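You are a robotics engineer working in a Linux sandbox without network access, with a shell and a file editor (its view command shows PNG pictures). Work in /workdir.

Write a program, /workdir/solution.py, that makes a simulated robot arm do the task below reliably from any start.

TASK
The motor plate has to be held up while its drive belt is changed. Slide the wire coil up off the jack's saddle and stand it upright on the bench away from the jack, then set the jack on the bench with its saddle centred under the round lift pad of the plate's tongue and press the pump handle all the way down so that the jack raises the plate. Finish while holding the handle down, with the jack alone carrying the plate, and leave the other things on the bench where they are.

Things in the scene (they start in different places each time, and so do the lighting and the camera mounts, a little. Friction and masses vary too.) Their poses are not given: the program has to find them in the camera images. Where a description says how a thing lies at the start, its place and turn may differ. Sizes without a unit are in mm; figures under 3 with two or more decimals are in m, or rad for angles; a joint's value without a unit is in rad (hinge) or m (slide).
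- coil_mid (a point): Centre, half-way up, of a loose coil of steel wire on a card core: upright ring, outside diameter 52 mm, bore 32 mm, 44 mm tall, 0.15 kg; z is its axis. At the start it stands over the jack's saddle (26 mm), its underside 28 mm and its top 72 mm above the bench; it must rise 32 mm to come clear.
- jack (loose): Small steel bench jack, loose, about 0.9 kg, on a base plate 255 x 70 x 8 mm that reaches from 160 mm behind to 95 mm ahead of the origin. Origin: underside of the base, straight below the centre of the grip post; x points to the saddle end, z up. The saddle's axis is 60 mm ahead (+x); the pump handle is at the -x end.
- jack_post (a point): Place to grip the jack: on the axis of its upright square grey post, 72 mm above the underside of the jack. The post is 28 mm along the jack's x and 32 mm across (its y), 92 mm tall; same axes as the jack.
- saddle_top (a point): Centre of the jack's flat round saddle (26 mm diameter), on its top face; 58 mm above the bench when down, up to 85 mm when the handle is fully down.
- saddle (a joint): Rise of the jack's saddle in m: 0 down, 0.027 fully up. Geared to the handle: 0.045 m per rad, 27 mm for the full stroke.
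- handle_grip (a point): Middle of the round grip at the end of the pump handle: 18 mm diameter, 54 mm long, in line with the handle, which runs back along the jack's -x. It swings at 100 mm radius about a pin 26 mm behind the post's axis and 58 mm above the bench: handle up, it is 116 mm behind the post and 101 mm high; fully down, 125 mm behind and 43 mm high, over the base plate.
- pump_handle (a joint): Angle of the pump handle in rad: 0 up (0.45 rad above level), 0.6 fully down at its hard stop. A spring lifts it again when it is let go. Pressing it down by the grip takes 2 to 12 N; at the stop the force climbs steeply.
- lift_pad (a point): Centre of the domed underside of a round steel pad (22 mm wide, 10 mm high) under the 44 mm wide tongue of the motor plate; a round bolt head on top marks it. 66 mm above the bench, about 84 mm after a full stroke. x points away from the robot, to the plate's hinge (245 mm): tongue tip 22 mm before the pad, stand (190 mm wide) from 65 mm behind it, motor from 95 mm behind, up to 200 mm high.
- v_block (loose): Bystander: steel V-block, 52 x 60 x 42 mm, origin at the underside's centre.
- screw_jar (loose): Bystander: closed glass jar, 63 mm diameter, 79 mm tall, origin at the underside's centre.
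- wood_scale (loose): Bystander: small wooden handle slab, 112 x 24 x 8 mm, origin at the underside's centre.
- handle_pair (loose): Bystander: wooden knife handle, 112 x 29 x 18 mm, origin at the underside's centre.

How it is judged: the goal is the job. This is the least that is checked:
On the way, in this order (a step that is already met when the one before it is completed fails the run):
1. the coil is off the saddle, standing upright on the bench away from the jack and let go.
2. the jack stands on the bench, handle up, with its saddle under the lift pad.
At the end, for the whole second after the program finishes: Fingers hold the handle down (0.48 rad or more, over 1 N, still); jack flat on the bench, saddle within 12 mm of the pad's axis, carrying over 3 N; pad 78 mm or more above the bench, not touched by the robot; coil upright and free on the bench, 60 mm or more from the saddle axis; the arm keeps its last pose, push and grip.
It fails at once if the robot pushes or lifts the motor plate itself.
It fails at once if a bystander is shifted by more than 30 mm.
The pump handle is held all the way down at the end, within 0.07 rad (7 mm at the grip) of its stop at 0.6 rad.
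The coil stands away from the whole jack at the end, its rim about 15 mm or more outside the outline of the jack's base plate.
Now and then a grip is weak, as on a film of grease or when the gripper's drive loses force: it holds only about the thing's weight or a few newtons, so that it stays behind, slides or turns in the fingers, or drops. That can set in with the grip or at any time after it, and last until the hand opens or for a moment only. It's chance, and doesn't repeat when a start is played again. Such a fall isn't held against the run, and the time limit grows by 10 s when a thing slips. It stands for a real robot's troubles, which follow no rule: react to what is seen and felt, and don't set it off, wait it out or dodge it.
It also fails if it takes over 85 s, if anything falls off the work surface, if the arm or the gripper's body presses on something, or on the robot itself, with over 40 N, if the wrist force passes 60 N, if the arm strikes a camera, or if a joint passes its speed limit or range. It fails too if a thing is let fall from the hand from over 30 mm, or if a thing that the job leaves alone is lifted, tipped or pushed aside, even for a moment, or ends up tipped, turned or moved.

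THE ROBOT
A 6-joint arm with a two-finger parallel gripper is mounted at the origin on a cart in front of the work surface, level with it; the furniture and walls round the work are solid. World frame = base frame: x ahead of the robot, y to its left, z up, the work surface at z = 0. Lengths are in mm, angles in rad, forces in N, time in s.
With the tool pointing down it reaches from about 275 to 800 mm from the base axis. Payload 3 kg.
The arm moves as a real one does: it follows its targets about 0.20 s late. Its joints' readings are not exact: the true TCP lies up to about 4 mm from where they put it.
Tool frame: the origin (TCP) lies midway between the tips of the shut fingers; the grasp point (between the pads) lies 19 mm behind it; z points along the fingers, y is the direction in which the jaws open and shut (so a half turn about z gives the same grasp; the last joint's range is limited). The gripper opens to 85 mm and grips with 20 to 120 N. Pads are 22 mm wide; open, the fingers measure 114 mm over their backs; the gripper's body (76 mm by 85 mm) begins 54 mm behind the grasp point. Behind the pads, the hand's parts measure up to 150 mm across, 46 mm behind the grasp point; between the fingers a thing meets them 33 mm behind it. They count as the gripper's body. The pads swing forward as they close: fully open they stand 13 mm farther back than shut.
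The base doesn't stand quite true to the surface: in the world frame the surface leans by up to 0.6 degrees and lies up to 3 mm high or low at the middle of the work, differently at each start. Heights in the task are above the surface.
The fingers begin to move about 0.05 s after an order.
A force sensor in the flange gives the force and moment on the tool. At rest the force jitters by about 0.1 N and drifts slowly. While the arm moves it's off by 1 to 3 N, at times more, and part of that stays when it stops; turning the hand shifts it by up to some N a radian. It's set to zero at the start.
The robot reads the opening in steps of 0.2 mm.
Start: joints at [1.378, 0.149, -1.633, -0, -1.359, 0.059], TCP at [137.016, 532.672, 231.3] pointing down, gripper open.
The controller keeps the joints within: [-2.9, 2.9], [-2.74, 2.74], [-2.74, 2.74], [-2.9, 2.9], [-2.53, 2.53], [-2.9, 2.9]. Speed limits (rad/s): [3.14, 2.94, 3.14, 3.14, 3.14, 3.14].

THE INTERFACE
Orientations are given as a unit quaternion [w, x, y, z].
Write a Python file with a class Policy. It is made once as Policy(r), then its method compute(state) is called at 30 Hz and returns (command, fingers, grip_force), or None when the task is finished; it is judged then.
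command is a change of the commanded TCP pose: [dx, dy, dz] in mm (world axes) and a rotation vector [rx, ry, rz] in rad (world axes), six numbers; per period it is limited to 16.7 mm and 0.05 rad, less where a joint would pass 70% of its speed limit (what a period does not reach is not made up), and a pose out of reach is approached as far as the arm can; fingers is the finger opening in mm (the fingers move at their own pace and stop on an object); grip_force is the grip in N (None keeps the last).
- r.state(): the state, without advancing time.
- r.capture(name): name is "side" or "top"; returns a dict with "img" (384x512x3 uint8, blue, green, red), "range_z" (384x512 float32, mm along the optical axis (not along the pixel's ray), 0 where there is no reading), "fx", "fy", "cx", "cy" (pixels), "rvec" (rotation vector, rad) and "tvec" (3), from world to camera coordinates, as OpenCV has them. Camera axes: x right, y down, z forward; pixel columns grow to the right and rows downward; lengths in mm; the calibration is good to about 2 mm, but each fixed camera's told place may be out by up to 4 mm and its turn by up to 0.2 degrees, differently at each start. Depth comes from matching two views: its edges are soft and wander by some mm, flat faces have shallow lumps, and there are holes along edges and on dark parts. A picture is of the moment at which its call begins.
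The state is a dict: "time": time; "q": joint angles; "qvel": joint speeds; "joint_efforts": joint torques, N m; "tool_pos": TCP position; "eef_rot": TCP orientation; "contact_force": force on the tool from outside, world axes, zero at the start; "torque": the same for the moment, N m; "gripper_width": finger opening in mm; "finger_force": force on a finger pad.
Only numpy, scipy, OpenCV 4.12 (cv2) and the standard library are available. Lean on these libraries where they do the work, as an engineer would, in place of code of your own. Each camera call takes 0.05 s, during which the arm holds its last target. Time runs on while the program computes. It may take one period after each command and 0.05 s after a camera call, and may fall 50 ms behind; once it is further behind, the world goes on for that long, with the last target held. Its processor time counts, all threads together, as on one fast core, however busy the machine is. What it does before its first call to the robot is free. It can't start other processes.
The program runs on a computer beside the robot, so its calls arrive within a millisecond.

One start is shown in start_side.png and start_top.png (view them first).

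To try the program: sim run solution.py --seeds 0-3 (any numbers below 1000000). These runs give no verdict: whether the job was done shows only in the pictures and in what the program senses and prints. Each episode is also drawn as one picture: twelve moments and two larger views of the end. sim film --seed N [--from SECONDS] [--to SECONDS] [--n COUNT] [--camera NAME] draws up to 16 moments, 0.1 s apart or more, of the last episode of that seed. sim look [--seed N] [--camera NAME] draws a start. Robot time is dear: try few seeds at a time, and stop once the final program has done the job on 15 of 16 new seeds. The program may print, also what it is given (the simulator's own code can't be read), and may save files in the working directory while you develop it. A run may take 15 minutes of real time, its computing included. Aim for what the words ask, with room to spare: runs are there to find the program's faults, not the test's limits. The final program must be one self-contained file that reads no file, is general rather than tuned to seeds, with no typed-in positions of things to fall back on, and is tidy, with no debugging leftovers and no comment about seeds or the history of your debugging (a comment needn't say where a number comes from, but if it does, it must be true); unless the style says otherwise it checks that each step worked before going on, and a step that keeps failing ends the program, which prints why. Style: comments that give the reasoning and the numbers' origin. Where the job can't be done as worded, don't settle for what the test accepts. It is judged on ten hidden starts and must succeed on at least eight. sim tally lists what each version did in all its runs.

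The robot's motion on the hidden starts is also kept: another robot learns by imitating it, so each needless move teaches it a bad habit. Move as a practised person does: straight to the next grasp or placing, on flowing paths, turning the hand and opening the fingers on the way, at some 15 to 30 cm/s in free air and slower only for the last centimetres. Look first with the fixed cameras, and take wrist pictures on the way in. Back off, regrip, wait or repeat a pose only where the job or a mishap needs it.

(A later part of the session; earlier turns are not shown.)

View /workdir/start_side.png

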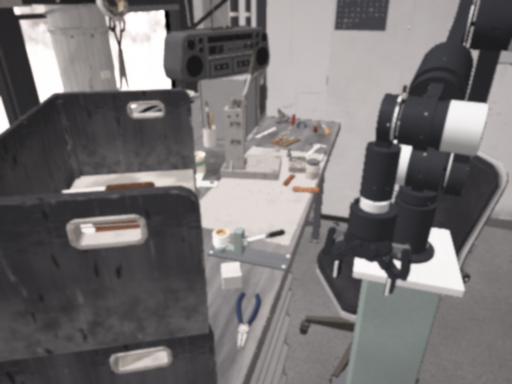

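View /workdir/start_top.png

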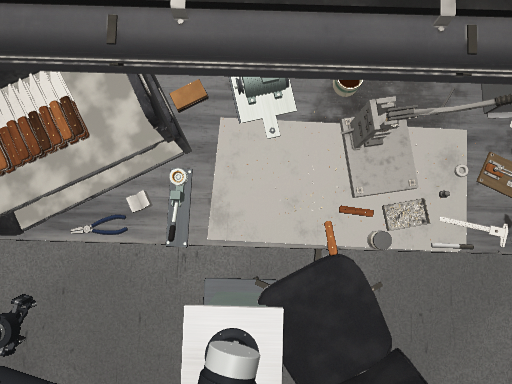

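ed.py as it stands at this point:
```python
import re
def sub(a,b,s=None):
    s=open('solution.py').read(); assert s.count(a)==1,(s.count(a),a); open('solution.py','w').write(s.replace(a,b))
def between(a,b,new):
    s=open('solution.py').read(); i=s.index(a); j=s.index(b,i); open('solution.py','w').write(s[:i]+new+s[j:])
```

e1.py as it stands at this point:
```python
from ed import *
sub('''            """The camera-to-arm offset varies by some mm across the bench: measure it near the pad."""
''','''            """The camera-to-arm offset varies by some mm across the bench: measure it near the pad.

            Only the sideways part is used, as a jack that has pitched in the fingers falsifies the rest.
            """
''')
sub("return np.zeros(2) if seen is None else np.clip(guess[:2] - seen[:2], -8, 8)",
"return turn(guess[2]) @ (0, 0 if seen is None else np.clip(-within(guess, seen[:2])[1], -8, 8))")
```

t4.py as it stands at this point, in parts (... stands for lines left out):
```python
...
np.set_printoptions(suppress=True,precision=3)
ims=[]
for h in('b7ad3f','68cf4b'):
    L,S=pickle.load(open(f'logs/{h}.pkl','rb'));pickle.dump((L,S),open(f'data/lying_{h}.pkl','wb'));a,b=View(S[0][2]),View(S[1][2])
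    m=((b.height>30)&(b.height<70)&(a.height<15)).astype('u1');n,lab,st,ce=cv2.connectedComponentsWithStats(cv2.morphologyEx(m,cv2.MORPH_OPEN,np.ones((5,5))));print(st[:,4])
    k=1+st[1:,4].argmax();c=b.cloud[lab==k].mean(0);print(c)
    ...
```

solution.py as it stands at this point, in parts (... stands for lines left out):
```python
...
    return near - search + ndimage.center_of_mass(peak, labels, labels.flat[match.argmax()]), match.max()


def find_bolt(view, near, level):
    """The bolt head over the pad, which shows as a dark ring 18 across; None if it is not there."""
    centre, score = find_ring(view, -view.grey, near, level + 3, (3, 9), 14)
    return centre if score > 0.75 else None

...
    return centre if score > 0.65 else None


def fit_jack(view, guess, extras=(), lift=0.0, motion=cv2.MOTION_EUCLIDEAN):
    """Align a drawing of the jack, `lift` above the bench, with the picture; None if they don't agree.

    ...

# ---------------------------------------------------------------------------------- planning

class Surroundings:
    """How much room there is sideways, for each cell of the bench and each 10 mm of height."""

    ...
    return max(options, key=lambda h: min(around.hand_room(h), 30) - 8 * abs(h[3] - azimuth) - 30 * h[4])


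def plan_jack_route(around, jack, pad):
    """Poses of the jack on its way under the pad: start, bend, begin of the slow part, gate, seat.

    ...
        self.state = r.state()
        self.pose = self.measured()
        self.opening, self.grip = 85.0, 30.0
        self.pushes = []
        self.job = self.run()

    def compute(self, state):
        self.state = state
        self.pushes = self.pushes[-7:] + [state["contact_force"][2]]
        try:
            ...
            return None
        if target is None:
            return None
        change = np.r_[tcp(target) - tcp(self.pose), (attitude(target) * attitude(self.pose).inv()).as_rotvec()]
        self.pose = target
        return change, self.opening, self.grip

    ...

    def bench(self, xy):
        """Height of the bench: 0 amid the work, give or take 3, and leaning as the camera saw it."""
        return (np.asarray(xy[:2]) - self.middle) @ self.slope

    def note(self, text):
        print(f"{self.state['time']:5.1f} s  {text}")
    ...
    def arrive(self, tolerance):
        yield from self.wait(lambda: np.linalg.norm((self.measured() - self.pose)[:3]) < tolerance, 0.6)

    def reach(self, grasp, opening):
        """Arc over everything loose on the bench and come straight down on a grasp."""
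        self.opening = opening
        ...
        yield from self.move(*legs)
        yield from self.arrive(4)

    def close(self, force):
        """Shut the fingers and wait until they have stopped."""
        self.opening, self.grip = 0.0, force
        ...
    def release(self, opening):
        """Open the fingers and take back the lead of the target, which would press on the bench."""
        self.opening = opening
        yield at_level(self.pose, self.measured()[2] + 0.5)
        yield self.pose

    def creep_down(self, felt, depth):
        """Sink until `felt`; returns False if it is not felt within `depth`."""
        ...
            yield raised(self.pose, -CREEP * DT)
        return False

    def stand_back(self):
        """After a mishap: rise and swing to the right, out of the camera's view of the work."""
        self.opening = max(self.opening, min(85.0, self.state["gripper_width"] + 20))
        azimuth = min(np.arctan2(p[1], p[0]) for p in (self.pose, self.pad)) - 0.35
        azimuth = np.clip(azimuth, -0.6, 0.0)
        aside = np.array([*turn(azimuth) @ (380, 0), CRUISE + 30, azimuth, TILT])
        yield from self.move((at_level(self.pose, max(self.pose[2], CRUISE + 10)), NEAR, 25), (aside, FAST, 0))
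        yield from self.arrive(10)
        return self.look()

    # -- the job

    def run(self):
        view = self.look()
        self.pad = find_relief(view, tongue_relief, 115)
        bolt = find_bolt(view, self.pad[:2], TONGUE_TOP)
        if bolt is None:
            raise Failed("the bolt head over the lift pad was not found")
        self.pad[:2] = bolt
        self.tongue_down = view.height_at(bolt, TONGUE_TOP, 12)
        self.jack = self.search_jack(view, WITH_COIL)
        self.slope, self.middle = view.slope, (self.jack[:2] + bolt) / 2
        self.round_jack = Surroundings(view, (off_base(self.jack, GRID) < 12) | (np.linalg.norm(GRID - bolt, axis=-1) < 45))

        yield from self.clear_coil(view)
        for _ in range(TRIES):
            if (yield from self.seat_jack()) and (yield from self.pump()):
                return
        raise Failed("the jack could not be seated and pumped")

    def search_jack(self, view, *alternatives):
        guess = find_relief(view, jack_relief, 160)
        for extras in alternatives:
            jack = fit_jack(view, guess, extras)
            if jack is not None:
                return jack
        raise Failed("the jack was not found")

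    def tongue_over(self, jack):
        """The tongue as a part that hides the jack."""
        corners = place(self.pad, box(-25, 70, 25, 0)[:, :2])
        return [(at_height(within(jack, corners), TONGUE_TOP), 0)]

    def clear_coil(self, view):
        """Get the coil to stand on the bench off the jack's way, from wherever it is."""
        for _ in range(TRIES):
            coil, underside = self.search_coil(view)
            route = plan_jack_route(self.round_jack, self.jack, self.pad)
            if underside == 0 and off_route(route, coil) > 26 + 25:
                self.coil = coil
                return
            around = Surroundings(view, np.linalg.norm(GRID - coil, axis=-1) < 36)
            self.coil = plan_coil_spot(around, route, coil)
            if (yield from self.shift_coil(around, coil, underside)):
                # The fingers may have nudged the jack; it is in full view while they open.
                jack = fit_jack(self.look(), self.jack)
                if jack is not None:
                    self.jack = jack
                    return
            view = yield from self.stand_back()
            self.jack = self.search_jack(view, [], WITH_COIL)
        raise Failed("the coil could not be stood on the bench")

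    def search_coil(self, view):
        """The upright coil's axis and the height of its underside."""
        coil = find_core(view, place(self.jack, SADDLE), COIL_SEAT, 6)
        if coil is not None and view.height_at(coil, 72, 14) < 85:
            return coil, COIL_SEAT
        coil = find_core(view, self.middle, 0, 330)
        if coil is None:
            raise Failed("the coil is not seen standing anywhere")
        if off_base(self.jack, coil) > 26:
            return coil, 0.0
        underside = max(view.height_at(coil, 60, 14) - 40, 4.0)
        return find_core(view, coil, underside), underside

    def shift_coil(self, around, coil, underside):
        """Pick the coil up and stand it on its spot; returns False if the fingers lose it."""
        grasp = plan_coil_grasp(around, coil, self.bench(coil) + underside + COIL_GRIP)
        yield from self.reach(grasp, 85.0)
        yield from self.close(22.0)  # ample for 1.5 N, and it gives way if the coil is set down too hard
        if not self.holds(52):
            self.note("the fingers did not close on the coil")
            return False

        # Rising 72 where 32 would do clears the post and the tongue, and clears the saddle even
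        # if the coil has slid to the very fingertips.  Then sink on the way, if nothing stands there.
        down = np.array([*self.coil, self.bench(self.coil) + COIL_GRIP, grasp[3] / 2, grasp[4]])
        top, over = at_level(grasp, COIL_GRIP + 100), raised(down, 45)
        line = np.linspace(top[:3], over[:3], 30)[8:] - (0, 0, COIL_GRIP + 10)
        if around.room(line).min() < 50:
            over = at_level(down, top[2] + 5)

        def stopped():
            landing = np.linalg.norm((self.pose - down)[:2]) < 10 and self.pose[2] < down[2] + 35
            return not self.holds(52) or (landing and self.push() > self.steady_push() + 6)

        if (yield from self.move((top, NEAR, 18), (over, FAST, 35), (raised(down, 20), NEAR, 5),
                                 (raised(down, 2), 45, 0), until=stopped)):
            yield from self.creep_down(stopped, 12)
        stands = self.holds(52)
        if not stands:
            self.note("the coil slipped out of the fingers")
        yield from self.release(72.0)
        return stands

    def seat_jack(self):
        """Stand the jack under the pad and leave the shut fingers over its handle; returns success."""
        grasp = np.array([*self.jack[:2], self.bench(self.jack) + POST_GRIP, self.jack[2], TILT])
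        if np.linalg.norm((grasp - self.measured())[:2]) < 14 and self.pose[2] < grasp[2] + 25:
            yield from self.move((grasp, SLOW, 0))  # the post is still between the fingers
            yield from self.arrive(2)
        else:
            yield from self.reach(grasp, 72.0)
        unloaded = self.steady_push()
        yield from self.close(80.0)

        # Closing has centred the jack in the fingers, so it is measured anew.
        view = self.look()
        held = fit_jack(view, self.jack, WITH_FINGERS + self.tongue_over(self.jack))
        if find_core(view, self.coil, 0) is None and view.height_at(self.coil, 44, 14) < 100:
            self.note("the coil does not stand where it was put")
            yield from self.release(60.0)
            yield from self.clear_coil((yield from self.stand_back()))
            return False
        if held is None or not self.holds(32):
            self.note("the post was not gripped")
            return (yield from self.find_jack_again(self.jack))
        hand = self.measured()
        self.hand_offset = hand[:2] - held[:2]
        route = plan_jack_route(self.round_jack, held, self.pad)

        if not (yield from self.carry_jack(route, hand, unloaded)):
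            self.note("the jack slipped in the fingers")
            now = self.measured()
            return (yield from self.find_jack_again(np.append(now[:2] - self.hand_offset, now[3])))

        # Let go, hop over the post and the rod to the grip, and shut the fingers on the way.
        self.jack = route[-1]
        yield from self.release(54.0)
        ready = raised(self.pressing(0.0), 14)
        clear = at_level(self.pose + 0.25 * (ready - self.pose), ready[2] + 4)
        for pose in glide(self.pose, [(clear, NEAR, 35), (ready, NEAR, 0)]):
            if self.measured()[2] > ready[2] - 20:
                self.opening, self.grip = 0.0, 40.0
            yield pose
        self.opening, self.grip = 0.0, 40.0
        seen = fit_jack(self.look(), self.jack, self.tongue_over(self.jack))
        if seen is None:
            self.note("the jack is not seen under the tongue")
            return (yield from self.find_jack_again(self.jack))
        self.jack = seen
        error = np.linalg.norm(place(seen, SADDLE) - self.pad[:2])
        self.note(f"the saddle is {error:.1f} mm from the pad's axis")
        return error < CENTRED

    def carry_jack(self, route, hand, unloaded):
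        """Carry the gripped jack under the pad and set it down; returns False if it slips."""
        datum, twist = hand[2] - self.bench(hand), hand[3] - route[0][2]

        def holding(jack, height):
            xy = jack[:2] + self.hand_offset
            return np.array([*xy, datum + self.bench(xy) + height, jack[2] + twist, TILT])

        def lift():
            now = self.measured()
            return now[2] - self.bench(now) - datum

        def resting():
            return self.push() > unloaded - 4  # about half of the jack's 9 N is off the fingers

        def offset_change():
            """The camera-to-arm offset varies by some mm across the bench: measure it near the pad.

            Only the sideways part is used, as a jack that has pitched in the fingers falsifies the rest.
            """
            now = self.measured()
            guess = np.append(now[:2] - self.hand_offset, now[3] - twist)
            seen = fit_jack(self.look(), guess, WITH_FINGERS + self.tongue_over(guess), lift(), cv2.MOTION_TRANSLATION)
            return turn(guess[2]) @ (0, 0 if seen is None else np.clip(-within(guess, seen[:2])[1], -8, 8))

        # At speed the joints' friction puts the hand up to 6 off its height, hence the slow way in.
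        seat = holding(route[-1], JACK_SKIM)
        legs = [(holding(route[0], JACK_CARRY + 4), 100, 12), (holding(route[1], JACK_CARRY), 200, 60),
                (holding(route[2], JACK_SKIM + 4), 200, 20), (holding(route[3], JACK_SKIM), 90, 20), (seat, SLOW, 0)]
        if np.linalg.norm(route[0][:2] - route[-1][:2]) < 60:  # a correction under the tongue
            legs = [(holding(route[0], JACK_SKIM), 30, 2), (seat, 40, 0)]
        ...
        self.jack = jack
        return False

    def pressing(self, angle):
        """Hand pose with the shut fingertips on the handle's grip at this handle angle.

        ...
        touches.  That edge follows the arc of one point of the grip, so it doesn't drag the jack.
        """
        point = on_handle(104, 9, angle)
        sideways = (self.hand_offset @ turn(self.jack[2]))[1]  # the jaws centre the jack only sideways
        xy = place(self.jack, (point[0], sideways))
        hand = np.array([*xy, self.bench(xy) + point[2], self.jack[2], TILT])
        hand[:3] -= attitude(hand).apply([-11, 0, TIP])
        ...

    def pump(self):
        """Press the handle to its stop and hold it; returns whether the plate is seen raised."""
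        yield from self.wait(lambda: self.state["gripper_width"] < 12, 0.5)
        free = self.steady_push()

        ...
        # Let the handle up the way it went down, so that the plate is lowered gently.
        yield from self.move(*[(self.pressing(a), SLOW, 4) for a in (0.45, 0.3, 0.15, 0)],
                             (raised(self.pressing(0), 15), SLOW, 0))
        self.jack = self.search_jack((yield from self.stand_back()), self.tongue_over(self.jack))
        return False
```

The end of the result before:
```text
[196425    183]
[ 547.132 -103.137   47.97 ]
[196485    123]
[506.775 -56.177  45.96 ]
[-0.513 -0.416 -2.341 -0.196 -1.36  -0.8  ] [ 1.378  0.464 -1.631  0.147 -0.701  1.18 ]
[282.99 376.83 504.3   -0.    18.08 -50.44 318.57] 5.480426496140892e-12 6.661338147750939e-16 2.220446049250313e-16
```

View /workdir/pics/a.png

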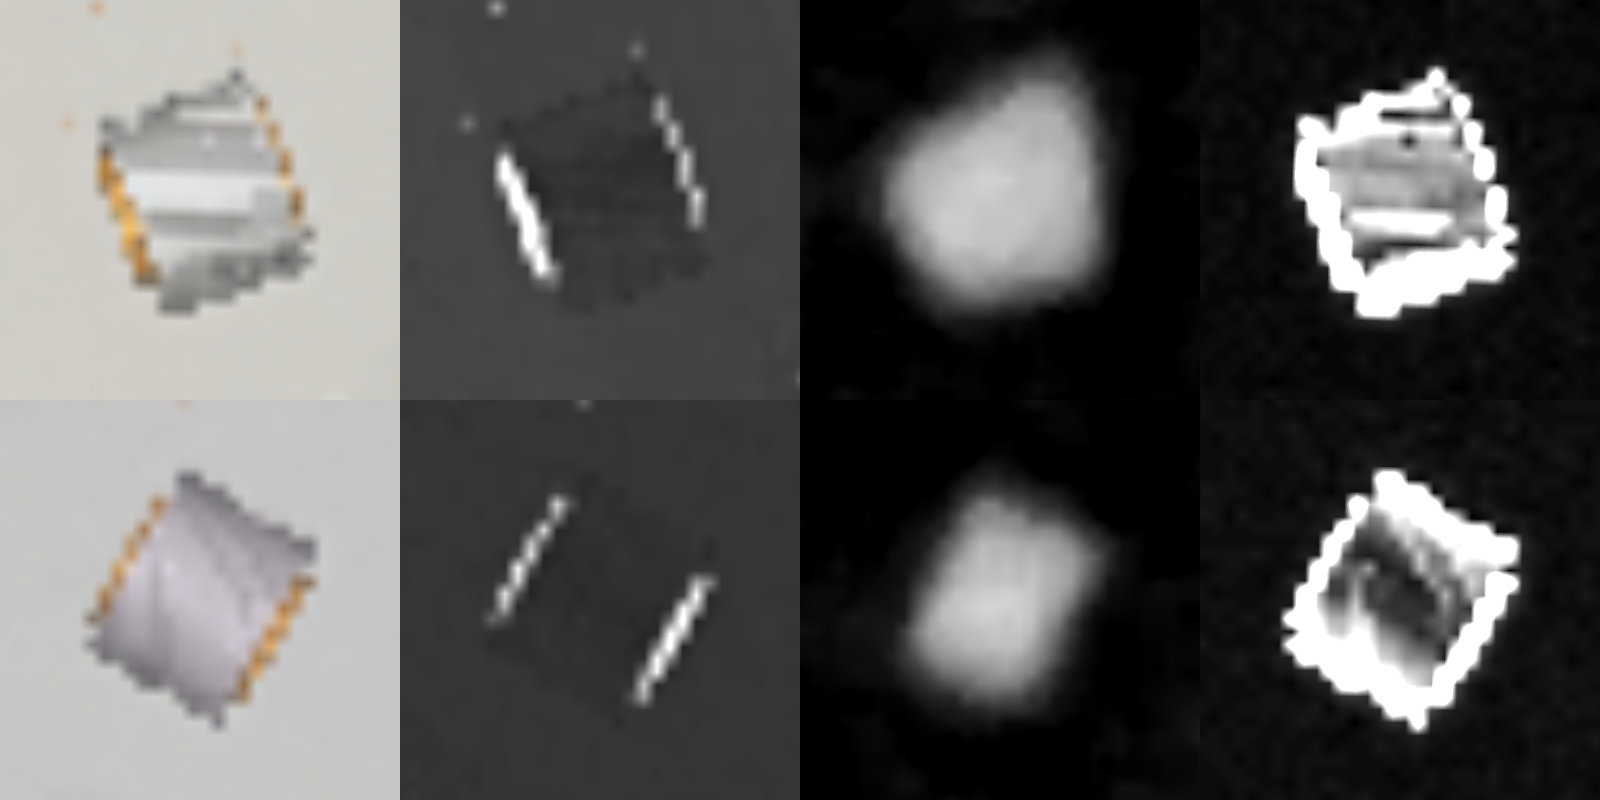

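```bash
cd /workdir; cat > e1.py <<'E'
from ed import *
# --- lying coil perception
sub('''def fit_jack(view''','''def find_lying_coil(view, first, jack):
    """Pose (yaw along its axis) of a coil on its side, or None.

    It is the new lump of about 52 height beside the jack.  The card core sticks out at both ends
    and shows as two orange bars.
    """
    local = within(jack, view.cloud[..., :2])
    on_jack = (abs(local[..., 1]) < 26) & (local[..., 0] > -150) & (local[..., 0] < 88)
    lump = (view.height > 30) & (view.height < 70) & (first.height < 20) & ~on_jack & (view.above(110) == 0)
    labels, count = ndimage.label(ndimage.binary_opening(lump, np.ones((5, 5))))
    if count == 0:
        return None
    centre = view.cloud[labels == 1 + np.bincount(labels.ravel())[1:].argmax()].mean(0)[:2]
    seen = view.sample(view.orange, lattice(*[np.arange(-42, 43.0)] * 2) + centre, 38)
    patch = lattice(*[np.arange(-32, 33.0)] * 2)

    def match(yaw):
        along, across = np.moveaxis(abs(patch @ turn(yaw)), -1, 0)
        bars = np.exp(-((along - 21) / 2.5) ** 2) * (across < 18)
        score = cv2.matchTemplate(seen, bars.astype(np.float32), cv2.TM_CCOEFF_NORMED)
        return score.max(), *(centre - 10 + np.unravel_index(score.argmax(), score.shape)), yaw

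    best = max(map(match, np.radians(np.arange(-90, 90, 3))))
    return np.array(best[1:]) if best[0] > 0.4 else None


def fit_jack(view''')
between("class Surroundings:","def plan_jack_route",'''def map_bench(view, jack):
    """Height of what stands on each cell of the bench, without the jack; -99 where there is no bench."""
    seen = view.above(600) == 0  # the lamp overhead is above the wrist, but its edge leaves false points
    cells = np.round((view.cloud[seen][:, :2] - GRID[0, 0]) / CELL).astype(int)
    inside = ((cells >= 0) & (cells < GRID.shape[:2])).all(1)
    top = np.full(GRID.shape[:2], -99, np.float32)
    np.maximum.at(top, tuple(cells[inside].T), view.height[seen][inside])
    top = cv2.medianBlur(cv2.morphologyEx(top, cv2.MORPH_CLOSE, np.ones((3, 3))), 3)
    # Thin wooden things drown in the depth's lumps but stand out by colour.
    tint = cv2.medianBlur(view.sample(view.orange, GRID, 8), 5)
    top = np.where(tint > np.median(tint) + 40, np.maximum(top, 11), top)
    return np.where(off_base(jack, GRID) < 12, 0, top)


def arm_outline(hand):
    """Points on the open hand, the wrist and the forearm; None if the arm can't take the pose with ease.

    The links' lengths and offsets were fitted to logged joint angles and tool poses, and the
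    wrist's motor, a drum of 38 radius that sticks out 125 to one side, to the side camera's depth.
    """
    shoulder, upper, fore, side, wrist_side, tool = 283.0, 376.8, 504.3, 18.1, 50.4, 299.6
    _, jaws, fingers = attitude(hand).as_matrix().T
    wrist = hand[:3] - tool * fingers
    axis = np.array([-wrist[1], wrist[0], 0]) / np.hypot(*wrist[:2])  # of joint 5, found by iteration
    for _ in range(3):
        end = wrist + wrist_side * axis
        out, up = np.hypot(*end[:2]), end[2] - shoulder
        span = np.hypot(out, up)
        if not 290 < span < 850:
            return None
        azimuth = np.arctan2(end[1], end[0]) - side / out
        dip = np.arccos((fore ** 2 + span ** 2 - upper ** 2) / (2 * fore * span)) - np.arctan2(up, out)
        forearm = np.array([*turn(azimuth) @ (np.cos(dip), 0), -np.sin(dip)])
        axis = np.cross(forearm, fingers)
        axis /= np.linalg.norm(axis) + 1e-9
    q4, q5, q6 = np.arccos(np.clip([axis[:2] @ turn(azimuth)[:, 1], forearm @ fingers, -axis @ jaws], -1, 1))
    if q4 > 1.5 or not 0.5 < q5 < 2.2 or q6 > 2.6:  # q5 = 0 is the wrist's singularity
        return None
    body = np.vstack([box(-11, 11, 57, -6), box(-11, 11, 42, -6), box(-18, 18, 75, 46), disc(0, 0, 43, 54, 160)])
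    spine = np.vstack([np.linspace(wrist, wrist + 100 * axis, 4), np.linspace(end, end - 240 * forearm, 5)])
    return np.vstack([hand[:3] + attitude(hand).apply(body * (1, 1, -1)),
                      (spine[:, None] + disc(0, 0, 40, -40)[::2]).reshape(-1, 3)])


class Surroundings:
    """How much room there is sideways, for each cell of a height map and each 10 mm of height."""

    def __init__(self, top, left_out, radius):
        top = np.where(np.linalg.norm(GRID - left_out, axis=-1) < radius, 0, top)
        layers = [abs(top) <= 10] + [top <= z for z in range(10, 600, 10)]
        distances = [cv2.distanceTransform(free.astype(np.uint8), cv2.DIST_L2, 5) for free in layers]
        self.table = CELL * np.minimum(distances, 100)

    def room(self, points):
        """Level distance to whatever reaches up to each point; at z = 0, to anything but bare bench."""
        cells = (points[..., :2] - GRID[0, 0]) / CELL
        index = [points[..., 2] // 10, cells[..., 0], cells[..., 1]]
        return ndimage.map_coordinates(self.table, index, order=0, mode="nearest")

    def arm_room(self, hand):
        """Least room round the arm; negative if it can't take the pose or leaves the mapped bench."""
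        points = arm_outline(hand)
        return -99.0 if points is None or points[:, 0].max() > 760 else self.room(points).min()


def plan_coil_grasp(around, xy, z):
    """The coil is round: of the grasps with 30 mm of room, or the most there is, take the plainest."""
    azimuth = np.arctan2(xy[1], xy[0])
    options = [np.array([*xy, z, azimuth + swing, tilt])
               for swing in np.linspace(-1.2, 1.2, 17) for tilt in (TILT, 1.5 * TILT, 2 * TILT)]
    return max(options, key=lambda h: min(around.arm_room(h), 30) - 8 * abs(h[3] - azimuth) - 30 * h[4])


def plan_righting(around, hand, coil, spot):
    """Grasp and set-down pose that stand a lying coil on `spot`, or else where it lies.

    The hand takes it leaning one way along its axis and sets it down leaning the other way.  A turn
    of 80 degrees is enough, as it drops on to its end from 40 on.  The pads take it 8 towards the
    end that becomes its top and 5 above its axis, which keeps the fingertips off the bench.
    """
    plans = []
    for yaw in coil[2] + np.array([-np.pi, 0, np.pi]):
        for tilt in np.radians([-60, -50, -40, -30, -20, 20, 30, 40, 50, 60]):
            grasp = np.array([*place((*coil[:2], yaw), (-8 * np.sign(tilt), 0)), 31, yaw, tilt])
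            room = around.arm_room(grasp)
            if room < 4:
                continue
            for rank, xy in enumerate((spot, coil[:2])):
                for end_yaw in yaw + np.linspace(-2.0, 2.0, 11):
                    down = np.array([*xy, COIL_GRIP + 2, end_yaw, tilt - np.radians(80) * np.sign(tilt)])
                    effort = 4 * abs(end_yaw - yaw) + 2 * abs(yaw) + 12 * max(abs(tilt), abs(down[4])) + 10 * rank
                    plans.append((min(room, around.arm_room(down), 25) - effort, grasp, down))
    for _, grasp, down in sorted(plans, key=lambda plan: -plan[0]):
        over = [hand, at_level(grasp, CRUISE), at_level(down, CRUISE), hand]
        way = [down, *(pose for a, b in zip(over, over[1:]) for pose in np.linspace(a, b, 10))]
        if all(around.arm_room(pose) > 10 for pose in way):
            return grasp, down
    raise Failed("the coil lies on its side where the arm can't stand it up")


''')
between("        change = np.r_[tcp(target)","        self.pose = target",'''        # What the controller cuts off a command is lost, so stay within its limits (16.7 mm, 0.05 rad).
        step = target - self.pose
        target = self.pose + step / max(1, np.linalg.norm(step[:3]) / 12, np.linalg.norm(step[3:]) / 0.048)
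        change = np.r_[tcp(target) - tcp(self.pose), (attitude(target) * attitude(self.pose).inv()).as_rotvec()]
''')
between("    def reach(","    def close(",'''    def reach(self, grasp, opening, speed=FAST):
        """Arc over everything loose on the bench and come straight down on a grasp."""
        self.opening = opening
        legs = [(at_level(grasp, CRUISE + 10), speed, 45), (raised(grasp, 15), NEAR, 5), (grasp, SLOW, 0)]
        if self.pose[2] < CRUISE - 10:
            legs.insert(0, (at_level(self.pose, CRUISE), speed, np.clip(CRUISE - 45 - self.pose[2], 15, 50)))
        yield from self.move(*legs)
        yield from self.arrive(4)

''')
sub('''        yield at_level(self.pose, self.measured()[2] + 0.5)
        yield self.pose
''','''        yield from [at_level(self.pose, self.measured()[2] + 0.5)] * 2
''')
between("    def stand_back(","    # -- the job",'''    def stand_back(self):
        """After a mishap: rise, draw back to the bench's edge, out of the camera's way, and look."""
        self.opening = max(self.opening, 56.0)
        azimuth = np.clip(np.arctan2(self.pose[1], self.pose[0]) - 0.3, -0.5, 0.0)
        aside = np.array([*turn(azimuth) @ (350, 0), CRUISE + 20, azimuth, TILT])
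        speed = FAST if abs(self.pose[4]) < 2 * TILT else NEAR
        yield from self.move((at_level(self.pose, max(self.pose[2], CRUISE + 10)), NEAR, 25), (aside, speed, 0))
        yield from self.arrive(10)
        return self.look()

''')
between("    def run(self):","    def carry_jack",'''    def run(self):
        view = self.first = self.look()
        self.pad = find_relief(view, tongue_relief, 115)
        bolt = find_bolt(view, self.pad[:2])
        if bolt is None:
            raise Failed("the bolt head over the lift pad was not found")
        self.pad[:2] = bolt
        self.search_jack(view, WITH_COIL)
        self.middle = (self.jack[:2] + bolt) / 2
        self.map = map_bench(view, self.jack)
        self.round_jack = Surroundings(self.map, bolt, 45)  # the jack passes under the tongue

        yield from self.clear_coil(view)
        for _ in range(TRIES):
            if (yield from self.seat_jack()) and (yield from self.pump()):
                return
        raise Failed("the jack could not be seated and pumped")

    def tongue_over(self, jack):
        """The tongue as a part that hides the jack."""
        corners = place(self.pad, box(-25, 70, 25, 0)[:, :2])
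        return [(at_height(within(jack, corners), TONGUE_TOP), 0)]

    def search_jack(self, view, extras=()):
        """Find the jack where it was last seen, or else anywhere."""
        for guess in (lambda: self.jack, lambda: find_relief(view, jack_relief, 160)):
            pose = guess()
            if pose is not None:
                pose = fit_jack(view, pose, [*extras, *self.tongue_over(pose)])
            if pose is not None:
                self.jack = pose
                return
        raise Failed("the jack was not found")

    def clear_coil(self, view):
        """Get the coil to stand on the bench off the jack's way, from wherever it is."""
        for tries_left in range(TRIES, -1, -1):
            coil, underside = self.search_coil(view)
            route = plan_jack_route(self.round_jack, self.jack, self.pad)
            if underside == 0 and off_route(route, coil) > 26 + 25:
                self.coil = coil
                return
            if not tries_left:
                break
            relief = jack_relief(*np.moveaxis(within(self.jack, GRID), -1, 0))[0]
            around = Surroundings(np.where(relief > 0, relief, self.map), place(self.jack, SADDLE), 26)
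            self.coil = plan_coil_spot(around, route, coil[:2])
            if underside is None:
                yield from self.right_coil(around, coil)
            elif (yield from self.shift_coil(around, coil, underside)):
                # The fingers may have nudged the jack; it is in full view while they open.
                self.search_jack(self.look())
                return
            view = yield from self.stand_back()
            self.search_jack(view, WITH_COIL if find_core(view, place(self.jack, SADDLE), COIL_SEAT) is not None else ())
        raise Failed("the coil could not be stood on the bench")

    def search_coil(self, view):
        """The upright coil's axis and the height of its underside, or the lying coil's pose and None."""
        coil = find_core(view, place(self.jack, SADDLE), COIL_SEAT, 6)
        if coil is not None and view.height_at(coil, 72, 14) < 85:
            return coil, COIL_SEAT
        coil = find_core(view, self.middle, 0, 330)
        if coil is not None and off_base(self.jack, coil) > 26:
            return coil, 0.0
        if coil is not None:  # it has landed on the jack; soft edges make its top read about 4 low
            underside = max(view.height_at(coil, 60, 14) - 40, 4.0)
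            return view.cast(np.append(coil, 43), underside + 43), underside
        coil = find_lying_coil(view, self.first, self.jack)
        if coil is None:
            raise Failed("the coil was not found")
        return coil, None

    def take_coil(self, grasp, speed):
        yield from self.reach(grasp, 85.0, speed)
        yield from self.close(22.0)  # ample for 1.5 N, and it gives way if the coil is set down too hard
        if not self.holds(52):
            self.note("the fingers did not close on the coil")
        return self.holds(52)

    def put_coil(self, legs, down):
        """Follow the legs, sink until the coil is felt to land and let go; False if it was lost."""
        def stopped():
            landing = np.linalg.norm((self.pose - down)[:2]) < 10 and self.pose[2] < down[2] + 35
            return not self.holds(52) or (landing and self.push() > self.steady_push() + 6)

        if (yield from self.move(*legs, (raised(down, 20), NEAR, 5), (raised(down, 2), 45, 0), until=stopped)):
            yield from self.creep_down(stopped, 12)
        if not self.holds(52):
            self.note("the coil slipped out of the fingers")
            return False
        yield from self.release(72.0)
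        return True

    def shift_coil(self, around, coil, underside):
        """Pick the upright coil up and stand it on its spot; returns success."""
        grasp = plan_coil_grasp(around, coil, self.bench(coil) + underside + COIL_GRIP)
        down = np.array([*self.coil, self.bench(self.coil) + COIL_GRIP, grasp[3] / 2, grasp[4]])
        # With its underside at 100 it clears the post and the tongue, and the saddle even if it has
        # slid to the very fingertips.  From there it sinks on the way, if nothing stands there.
        top, over = at_level(grasp, COIL_GRIP + 100), raised(down, 45)
        if around.room(np.linspace(top[:3], over[:3], 30)[8:] - (0, 0, COIL_GRIP + 10)).min() < 50:
            over = at_level(down, top[2] + 5)
        return ((yield from self.take_coil(grasp, FAST))
                and (yield from self.put_coil([(top, NEAR, 18), (over, FAST, 35)], down)))

    def right_coil(self, around, coil):
        """Stand a coil that has fallen on its side on end again."""
        self.note("the coil lies on its side")
        grasp, down = (raised(pose, self.bench(pose)) for pose in plan_righting(around, self.pose, coil, self.coil))
        if (yield from self.take_coil(grasp, NEAR)):
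            yield from self.put_coil([(at_level(grasp, CRUISE), NEAR, 25), (at_level(down, CRUISE), NEAR, 25)], down)

    def seat_jack(self):
        """Stand the jack under the pad and leave the shut fingers over its handle; returns success."""
        xy = place(self.jack, (0, self.sideways))
        grasp = np.array([*xy, self.bench(xy) + POST_GRIP, self.jack[2], TILT])
        if np.linalg.norm(xy - self.pose[:2]) < 16 and self.pose[2] < grasp[2] + 25:
            yield from self.move((grasp, SLOW, 0))  # after a slip the post is still between the fingers
            yield from self.arrive(2)
        else:
            yield from self.reach(grasp, 72.0)
        unloaded = self.steady_push()
        yield from self.close(80.0)

        view = self.look()
        if find_core(view, self.coil, 0) is None and view.height_at(self.coil, 44, 26) < 100:
            self.note("the coil does not stand where it was put")
            yield from self.release(64.0)
            view = yield from self.stand_back()
            self.search_jack(view)
            yield from self.clear_coil(view)
            return False
        if not self.holds(32):
            self.note("the fingers did not close on the post")
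            yield from self.release(64.0)
            self.search_jack((yield from self.stand_back()))
            return False

        # Closing has centred the jack in the fingers, so it is measured anew unless too much is hidden.
        held = fit_jack(view, self.jack, WITH_FINGERS + self.tongue_over(self.jack))
        if held is not None and np.linalg.norm(place(held, SADDLE) - self.pad[:2]) > 60:
            self.jack = held
        route = plan_jack_route(self.round_jack, self.jack, self.pad)
        if not (yield from self.carry_jack(route, unloaded)):
            self.note("the jack slipped in the fingers")
            yield from self.release(64.0)
            yield from self.wait(lambda: self.holds(64), 0.6)
            guess = np.append(self.pose[:2] - turn(self.pose[3]) @ (0, self.sideways), self.pose[3])
            self.jack = fit_jack(self.look(), guess, WITH_FINGERS + self.tongue_over(guess))
            if self.jack is None:
                self.search_jack((yield from self.stand_back()))
            return False

        # Let go, hop over the post and the rod to the grip, and shut the fingers on the way.
        self.jack = route[-1]
        yield from self.release(54.0)
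        ready = raised(self.pressing(0.0), 14)
        clear = at_level(self.pose + 0.25 * (ready - self.pose), ready[2] + 4)
        for pose in glide(self.pose, [(clear, NEAR, 35), (ready, NEAR, 0)]):
            if self.measured()[2] > ready[2] - 20:
                self.opening, self.grip = 0.0, 40.0
            yield pose
        self.jack = fit_jack(self.look(), self.jack, self.tongue_over(self.jack))
        if self.jack is None:
            self.note("the jack is not seen under the tongue")
            self.search_jack((yield from self.stand_back()))
            return False
        error = np.linalg.norm(place(self.jack, SADDLE) - self.pad[:2])
        self.note(f"the saddle is {error:.1f} mm from the pad's axis")
        return error < CENTRED

''')
between("    def carry_jack","    def pressing",'''    def carry_jack(self, route, unloaded):
        """Carry the gripped jack along its route and set it down; returns False if it slips on the way."""
        hand = self.measured()
        offset, twist, datum = hand[:2] - route[0][:2], hand[3] - route[0][2], hand[2] - self.bench(hand)
        self.sideways = within(route[0], hand[:2])[1]

        def holding(jack, height):
            xy = jack[:2] + offset
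            return np.array([*xy, datum + self.bench(xy) + height, jack[2] + twist, TILT])

        def lift():
            now = self.measured()
            return now[2] - self.bench(now) - datum

        def resting():
            return self.push() > unloaded - 4  # about half of the jack's 9 N is off the fingers

        def sideways_error():
            """The camera-to-arm offset varies by some mm across the bench: measure it near the pad.

            Only the sideways part is used, as a jack that has pitched in the fingers falsifies the rest.
            """
            now = self.measured()
            guess = np.append(now[:2] - offset, now[3] - twist)
            seen = fit_jack(self.look(), guess, WITH_FINGERS + self.tongue_over(guess), lift(), cv2.MOTION_TRANSLATION)
            return 0.0 if seen is None else np.clip(within(guess, seen[:2])[1], -8, 8)

        # At speed the joints' friction puts the hand up to 6 off its height, hence the slow way in.
        seat = holding(route[-1], JACK_SKIM)
        far = np.linalg.norm(route[0][:2] - route[-1][:2]) > 80
        legs = [(holding(route[0], JACK_SKIM + 1), 30, 2), (seat, SLOW, 0)]
        if far:
            legs = [(holding(route[0], JACK_CARRY + 4), 100, 12), (holding(route[1], JACK_CARRY), 200, 60),
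                    (holding(route[2], JACK_SKIM + 4), 200, 20), (holding(route[3], JACK_SKIM), 90, 20), legs[1]]
        floor, dragging, error, shift = -np.inf, 0, None, 0.0
        for pose in glide(self.pose, legs):
            to_go = np.linalg.norm((pose - seat)[:2])
            dragging = dragging + 1 if resting() and lift() > 6 else 0
            if dragging > 2 or not self.holds(32):
                yield from self.arrive(3)
                yield from self.creep_down(resting, JACK_CARRY + 8)
                return False
            if far and to_go < 70 and resting():
                floor = self.measured()[2] + 1.5  # it brushes the bench early: go no lower
            if 15 < to_go < 25 and floor == -np.inf:
                yield from self.wait(lambda: lift() < 6, 0.5)  # the saddle is about to pass under the pad
            if far and to_go < 60:
                error = sideways_error() if error is None else error
                shift -= 0.2 * (shift + error)
            yield np.array([*place(pose[[0, 1, 3]], (0, shift)), max(pose[2], floor), *pose[3:]])
        self.sideways += shift
        yield from self.arrive(8) if resting() else ()
        return (yield from self.creep_down(resting, 12)) and self.holds(32)

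''')
sub('''        sideways = (self.hand_offset @ turn(self.jack[2]))[1]  # the jaws centre the jack only sideways
        xy = place(self.jack, (point[0], sideways))''','''        xy = place(self.jack, (point[0], self.sideways))''')
sub('''        self.pushes = []
''','''        self.pushes = []
        self.first = self.map = self.round_jack = self.middle = None  # the scene as first seen
        self.pad = self.jack = self.coil = None                       # where things are, or are being put
        self.sideways = 0.0  # the hand's reading less the camera's, across the jack; known once it is gripped
''')
sub("@ self.slope\n","@ self.first.slope\n")
sub('''def find_bolt(view, near, level):''','''def find_bolt(view, near):''')
sub("near, level + 3, (3, 9)","near, TONGUE_TOP + 3, (3, 9)")
sub('''        view = self.look()
        rise = view.height_at(self.pad[:2], TONGUE_TOP + 18, 12) - self.tongue_down
''','''        pad = self.pad[:2]
        rise = self.look().height_at(pad, TONGUE_TOP + 18, 12) - self.first.height_at(pad, TONGUE_TOP, 12)
''')
sub("        self.jack = self.search_jack((yield from self.stand_back()), self.tongue_over(self.jack))","        self.search_jack((yield from self.stand_back()))")
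sub('''        yield from self.wait(lambda: self.state["gripper_width"] < 12, 0.5)''','''        self.opening, self.grip = 0.0, 40.0
        yield from self.wait(lambda: self.state["gripper_width"] < 12, 0.5)''')
E
python3 e1.py
cat > t5.py <<'E'
from solution import *
import pickle,time
np.set_printoptions(suppress=True,precision=2)
for h in('b7ad3f','68cf4b'):
    L,S=pickle.load(open(f'data/lying_{h}.pkl','rb'));a,b=View(S[0][2]),View(S[1][2])
    p=find_relief(a,tongue_relief,115);p[:2]=find_bolt(a,p[:2]);j=fit_jack(a,find_relief(a,jack_relief,160),WITH_COIL);M=map_bench(a,j)
    j=fit_jack(b,j);c=find_lying_coil(b,a,j);print(c,find_ring(b,b.orange,np.array([550.,50]),43,(15,19),330))
    relief = jack_relief(*np.moveaxis(within(j, GRID), -1, 0))[0]
    A=Surroundings(np.where(relief>0,relief,M),place(j,SADDLE),26);R=plan_jack_route(Surroundings(M,p[:2],45),j,p);s=plan_coil_spot(A,R,c[:2])
    g=plan_coil_grasp(A,place(j,SADDLE),61);print('grasp',g,A.arm_room(g),s)
    hand=np.array([*turn(-.3)@(350,0),165,-.3,TILT]);print(A.arm_room(hand))
    for xy in (c[:2],(430,0),(560,40),(450,-200)):
      for yaw in np.radians([-75,-40,0,40,85]):
        t=time.time()
        try: r=plan_righting(A,hand,np.r_[xy,yaw],s);print(xy,round(yaw,1),*r,A.arm_room(r[0]),A.arm_room(r[1]),round(time.time()-t,2))
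        except Failed: print(xy,yaw,'FAIL',time.time()-t)
E
python3 t5.py
```

```text
[ 549.13 -104.14   -1.2 ] (array([628.39, 110.64]), np.float32(0.39266524))
grasp [529.48 137.56  61.    -0.35   0.17] 36.787598 [ 552. -184.]
315.56592
[ 549.13 -104.14] -1.3 [547.06 -96.41  31.    -1.31   0.87] [ 552.   -184.     35.     -1.31   -0.52] 26.362799 49.537994 0.97
[ 549.13 -104.14] -0.7 [543.   -99.    31.    -0.7    0.35] [ 552.   -184.     35.     -1.9    -1.05] 44.0 87.08839 0.21
[ 549.13 -104.14] 0.0 [ 541.13 -104.14   31.      0.      0.35] [ 552.   -184.     35.      1.2    -1.05] 80.0 23.1752 0.17
[ 549.13 -104.14] 0.7 [ 543.   -109.28   31.      0.7     0.7 ] [ 552.  -184.    35.     0.7   -0.7] 66.33799 55.999992 0.77
[ 549.13 -104.14] 1.5 [ 548.43 -112.11   31.      1.48    0.7 ] [ 552.   -184.     35.      1.48   -0.7 ] 29.5752 52.725594 0.85
(430, 0) -1.3 [432.07  -7.73  31.    -1.31  -0.7 ] [ 552.   -184.     35.     -1.31    0.7 ] 122.30078 39.199997 0.87
(430, 0) -0.7 [436.13  -5.14  31.    -0.7   -0.7 ] [ 552.  -184.    35.    -1.1    0.7] 103.08838 40.750397 0.38
(430, 0) 0.0 [438.    0.   31.    0.   -0.7] [ 552.  -184.    35.     0.4    0.7] 24.0 96.66358 0.23
(430, 0) 0.7 [423.87  -5.14  31.     0.7    0.7 ] [ 552.  -184.    35.     0.7   -0.7] 130.26358 55.999992 0.71
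(430, 0) 1.5 [430.7    7.97  31.     1.48  -0.7 ] [ 552.   -184.     35.      1.48    0.7 ] 84.688385 39.975197 0.8
(560, 40) -1.3 [562.07  32.27  31.    -1.31  -0.7 ] [ 552.   -184.     35.     -1.31    0.7 ] 50.399994 39.199997 0.87
(560, 40) -0.7 [553.87  45.14  31.    -0.7    0.7 ] [ 552.  -184.    35.    -1.5   -0.7] 61.51319 28.0 0.55
(560, 40) 0.0 [568.    40.    31.     0.    -0.52] [ 552.   -184.     35.      0.4     0.87] 8.7876 96.66358 0.13
(560, 40) 0.7 [553.87  34.86  31.     0.7    0.7 ] [ 552.  -184.    35.     0.7   -0.7] 59.96279 55.999992 0.49
(560, 40) 1.5 [559.3   32.03  31.     1.48   0.7 ] [ 552.   -184.     35.      1.48   -0.7 ] 41.575195 52.725594 0.81
(450, -200) -1.3 [ 452.07 -207.73   31.     -1.31   -0.7 ] [ 552.   -184.     35.     -1.31    0.7 ] 53.575195 39.199997 0.82
(450, -200) -0.7 [ 456.13 -205.14   31.     -0.7    -0.7 ] [ 552.  -184.    35.    -1.1    0.7] 30.362799 40.750397 0.17
(450, -200) 0.0 [ 458.  -200.    31.     0.    -0.7] [ 552.  -184.    35.     0.4    0.7] 50.399994 96.66358 0.28
(450, -200) 0.7 [ 456.13 -194.86   31.      0.7    -0.7 ] [ 552.  -184.    35.     0.7    0.7] 87.96278 109.45118 0.85
(450, -200) 1.5 [ 450.7  -192.03   31.      1.48   -0.7 ] [ 552.   -184.     35.      1.48    0.7 ] 96.0 39.975197 0.81
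[507.78 -56.18   1.05] (array([276.9, 326.1]), np.float32(0.39530227))
grasp [495.66 109.35  61.    -0.23   0.17] 36.787598 [ 520. -224.]
313.99072
[507.78 -56.18] -1.3 [509.85 -63.9   31.    -1.31  -0.7 ] [ 520.   -224.     35.     -1.31    0.7 ] 44.0 77.53799 0.88
[507.78 -56.18] -0.7 [513.9  -61.32  31.    -0.7   -0.7 ] [ 520.  -224.    35.    -1.1    0.7] 61.575195 81.500786 0.34
[507.78 -56.18] 0.0 [515.78 -56.18  31.     0.    -0.7 ] [ 520.  -224.    35.     0.4    0.7] 58.325592 93.575195 0.17
[507.78 -56.18] 0.7 [501.65 -61.32  31.     0.7    0.7 ] [ 520.  -224.    35.     0.7   -0.7] 88.0 93.51318 0.53
[507.78 -56.18] 1.5 [508.47 -48.21  31.     1.48  -0.7 ] [ 520.   -224.     35.      1.48    0.7 ] 58.325592 49.575195 1.01
(430, 0) -1.3 [432.07  -7.73  31.    -1.31  -0.7 ] [ 520.   -224.     35.     -1.31    0.7 ] 95.1504 77.53799 0.89
(430, 0) -0.7 [436.13  -5.14  31.    -0.7   -0.7 ] [ 520.  -224.    35.    -1.1    0.7] 64.7876 81.500786 0.45
(430, 0) 0.0 [438.     0.    31.     0.    -0.52] [ 520.   -224.     35.      0.4     0.87] 38.3628 96.7876 0.2
(430, 0) 0.7 [423.87  -5.14  31.     0.7    0.7 ] [ 520.  -224.    35.     0.7   -0.7] 84.688385 93.51318 0.59
(430, 0) 1.5 [430.7    7.97  31.     1.48  -0.7 ] [ 520.   -224.     35.      1.48    0.7 ] 45.575195 49.575195 0.94
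(560, 40) -1.3 [562.07  32.27  31.    -1.31  -0.7 ] [ 520.   -224.     35.     -1.31    0.7 ] 55.937996 77.53799 1.02
(560, 40) -0.7 [553.87  45.14  31.    -0.7    0.7 ] [ 520.  -224.    35.    -1.5   -0.7] 62.37519 25.587599 0.5
(560, 40) 0.0 FAIL 0.30036258697509766
(560, 40) 0.7 [553.87  34.86  31.     0.7    0.7 ] [ 520.  -224.    35.     0.7   -0.7] 55.999992 93.51318 0.46
(560, 40) 1.5 [559.3   32.03  31.     1.48   0.7 ] [ 520.   -224.     35.      1.48   -0.7 ] 64.0 80.725586 0.6
(450, -200) -1.3 [ 452.07 -207.73   31.     -1.31   -0.7 ] [ 520.   -224.     35.     -1.31    0.7 ] 63.937996 77.53799 0.85
(450, -200) -0.7 [ 456.13 -205.14   31.     -0.7    -0.7 ] [ 520.  -224.    35.    -1.1    0.7] 39.975197 81.500786 0.21
(450, -200) 0.0 [ 458.  -200.    31.     0.    -0.7] [ 520.  -224.    35.     0.4    0.7] 50.399994 93.575195 0.24
(450, -200) 0.7 [ 456.13 -194.86   31.      0.7    -0.7 ] [ 520.  -224.    35.     0.7    0.7] 87.187584 100.0 0.71
(450, -200) 1.5 [ 450.7  -192.03   31.      1.48   -0.7 ] [ 520.   -224.     35.      1.48    0.7 ] 110.36279 49.575195 0.87
```

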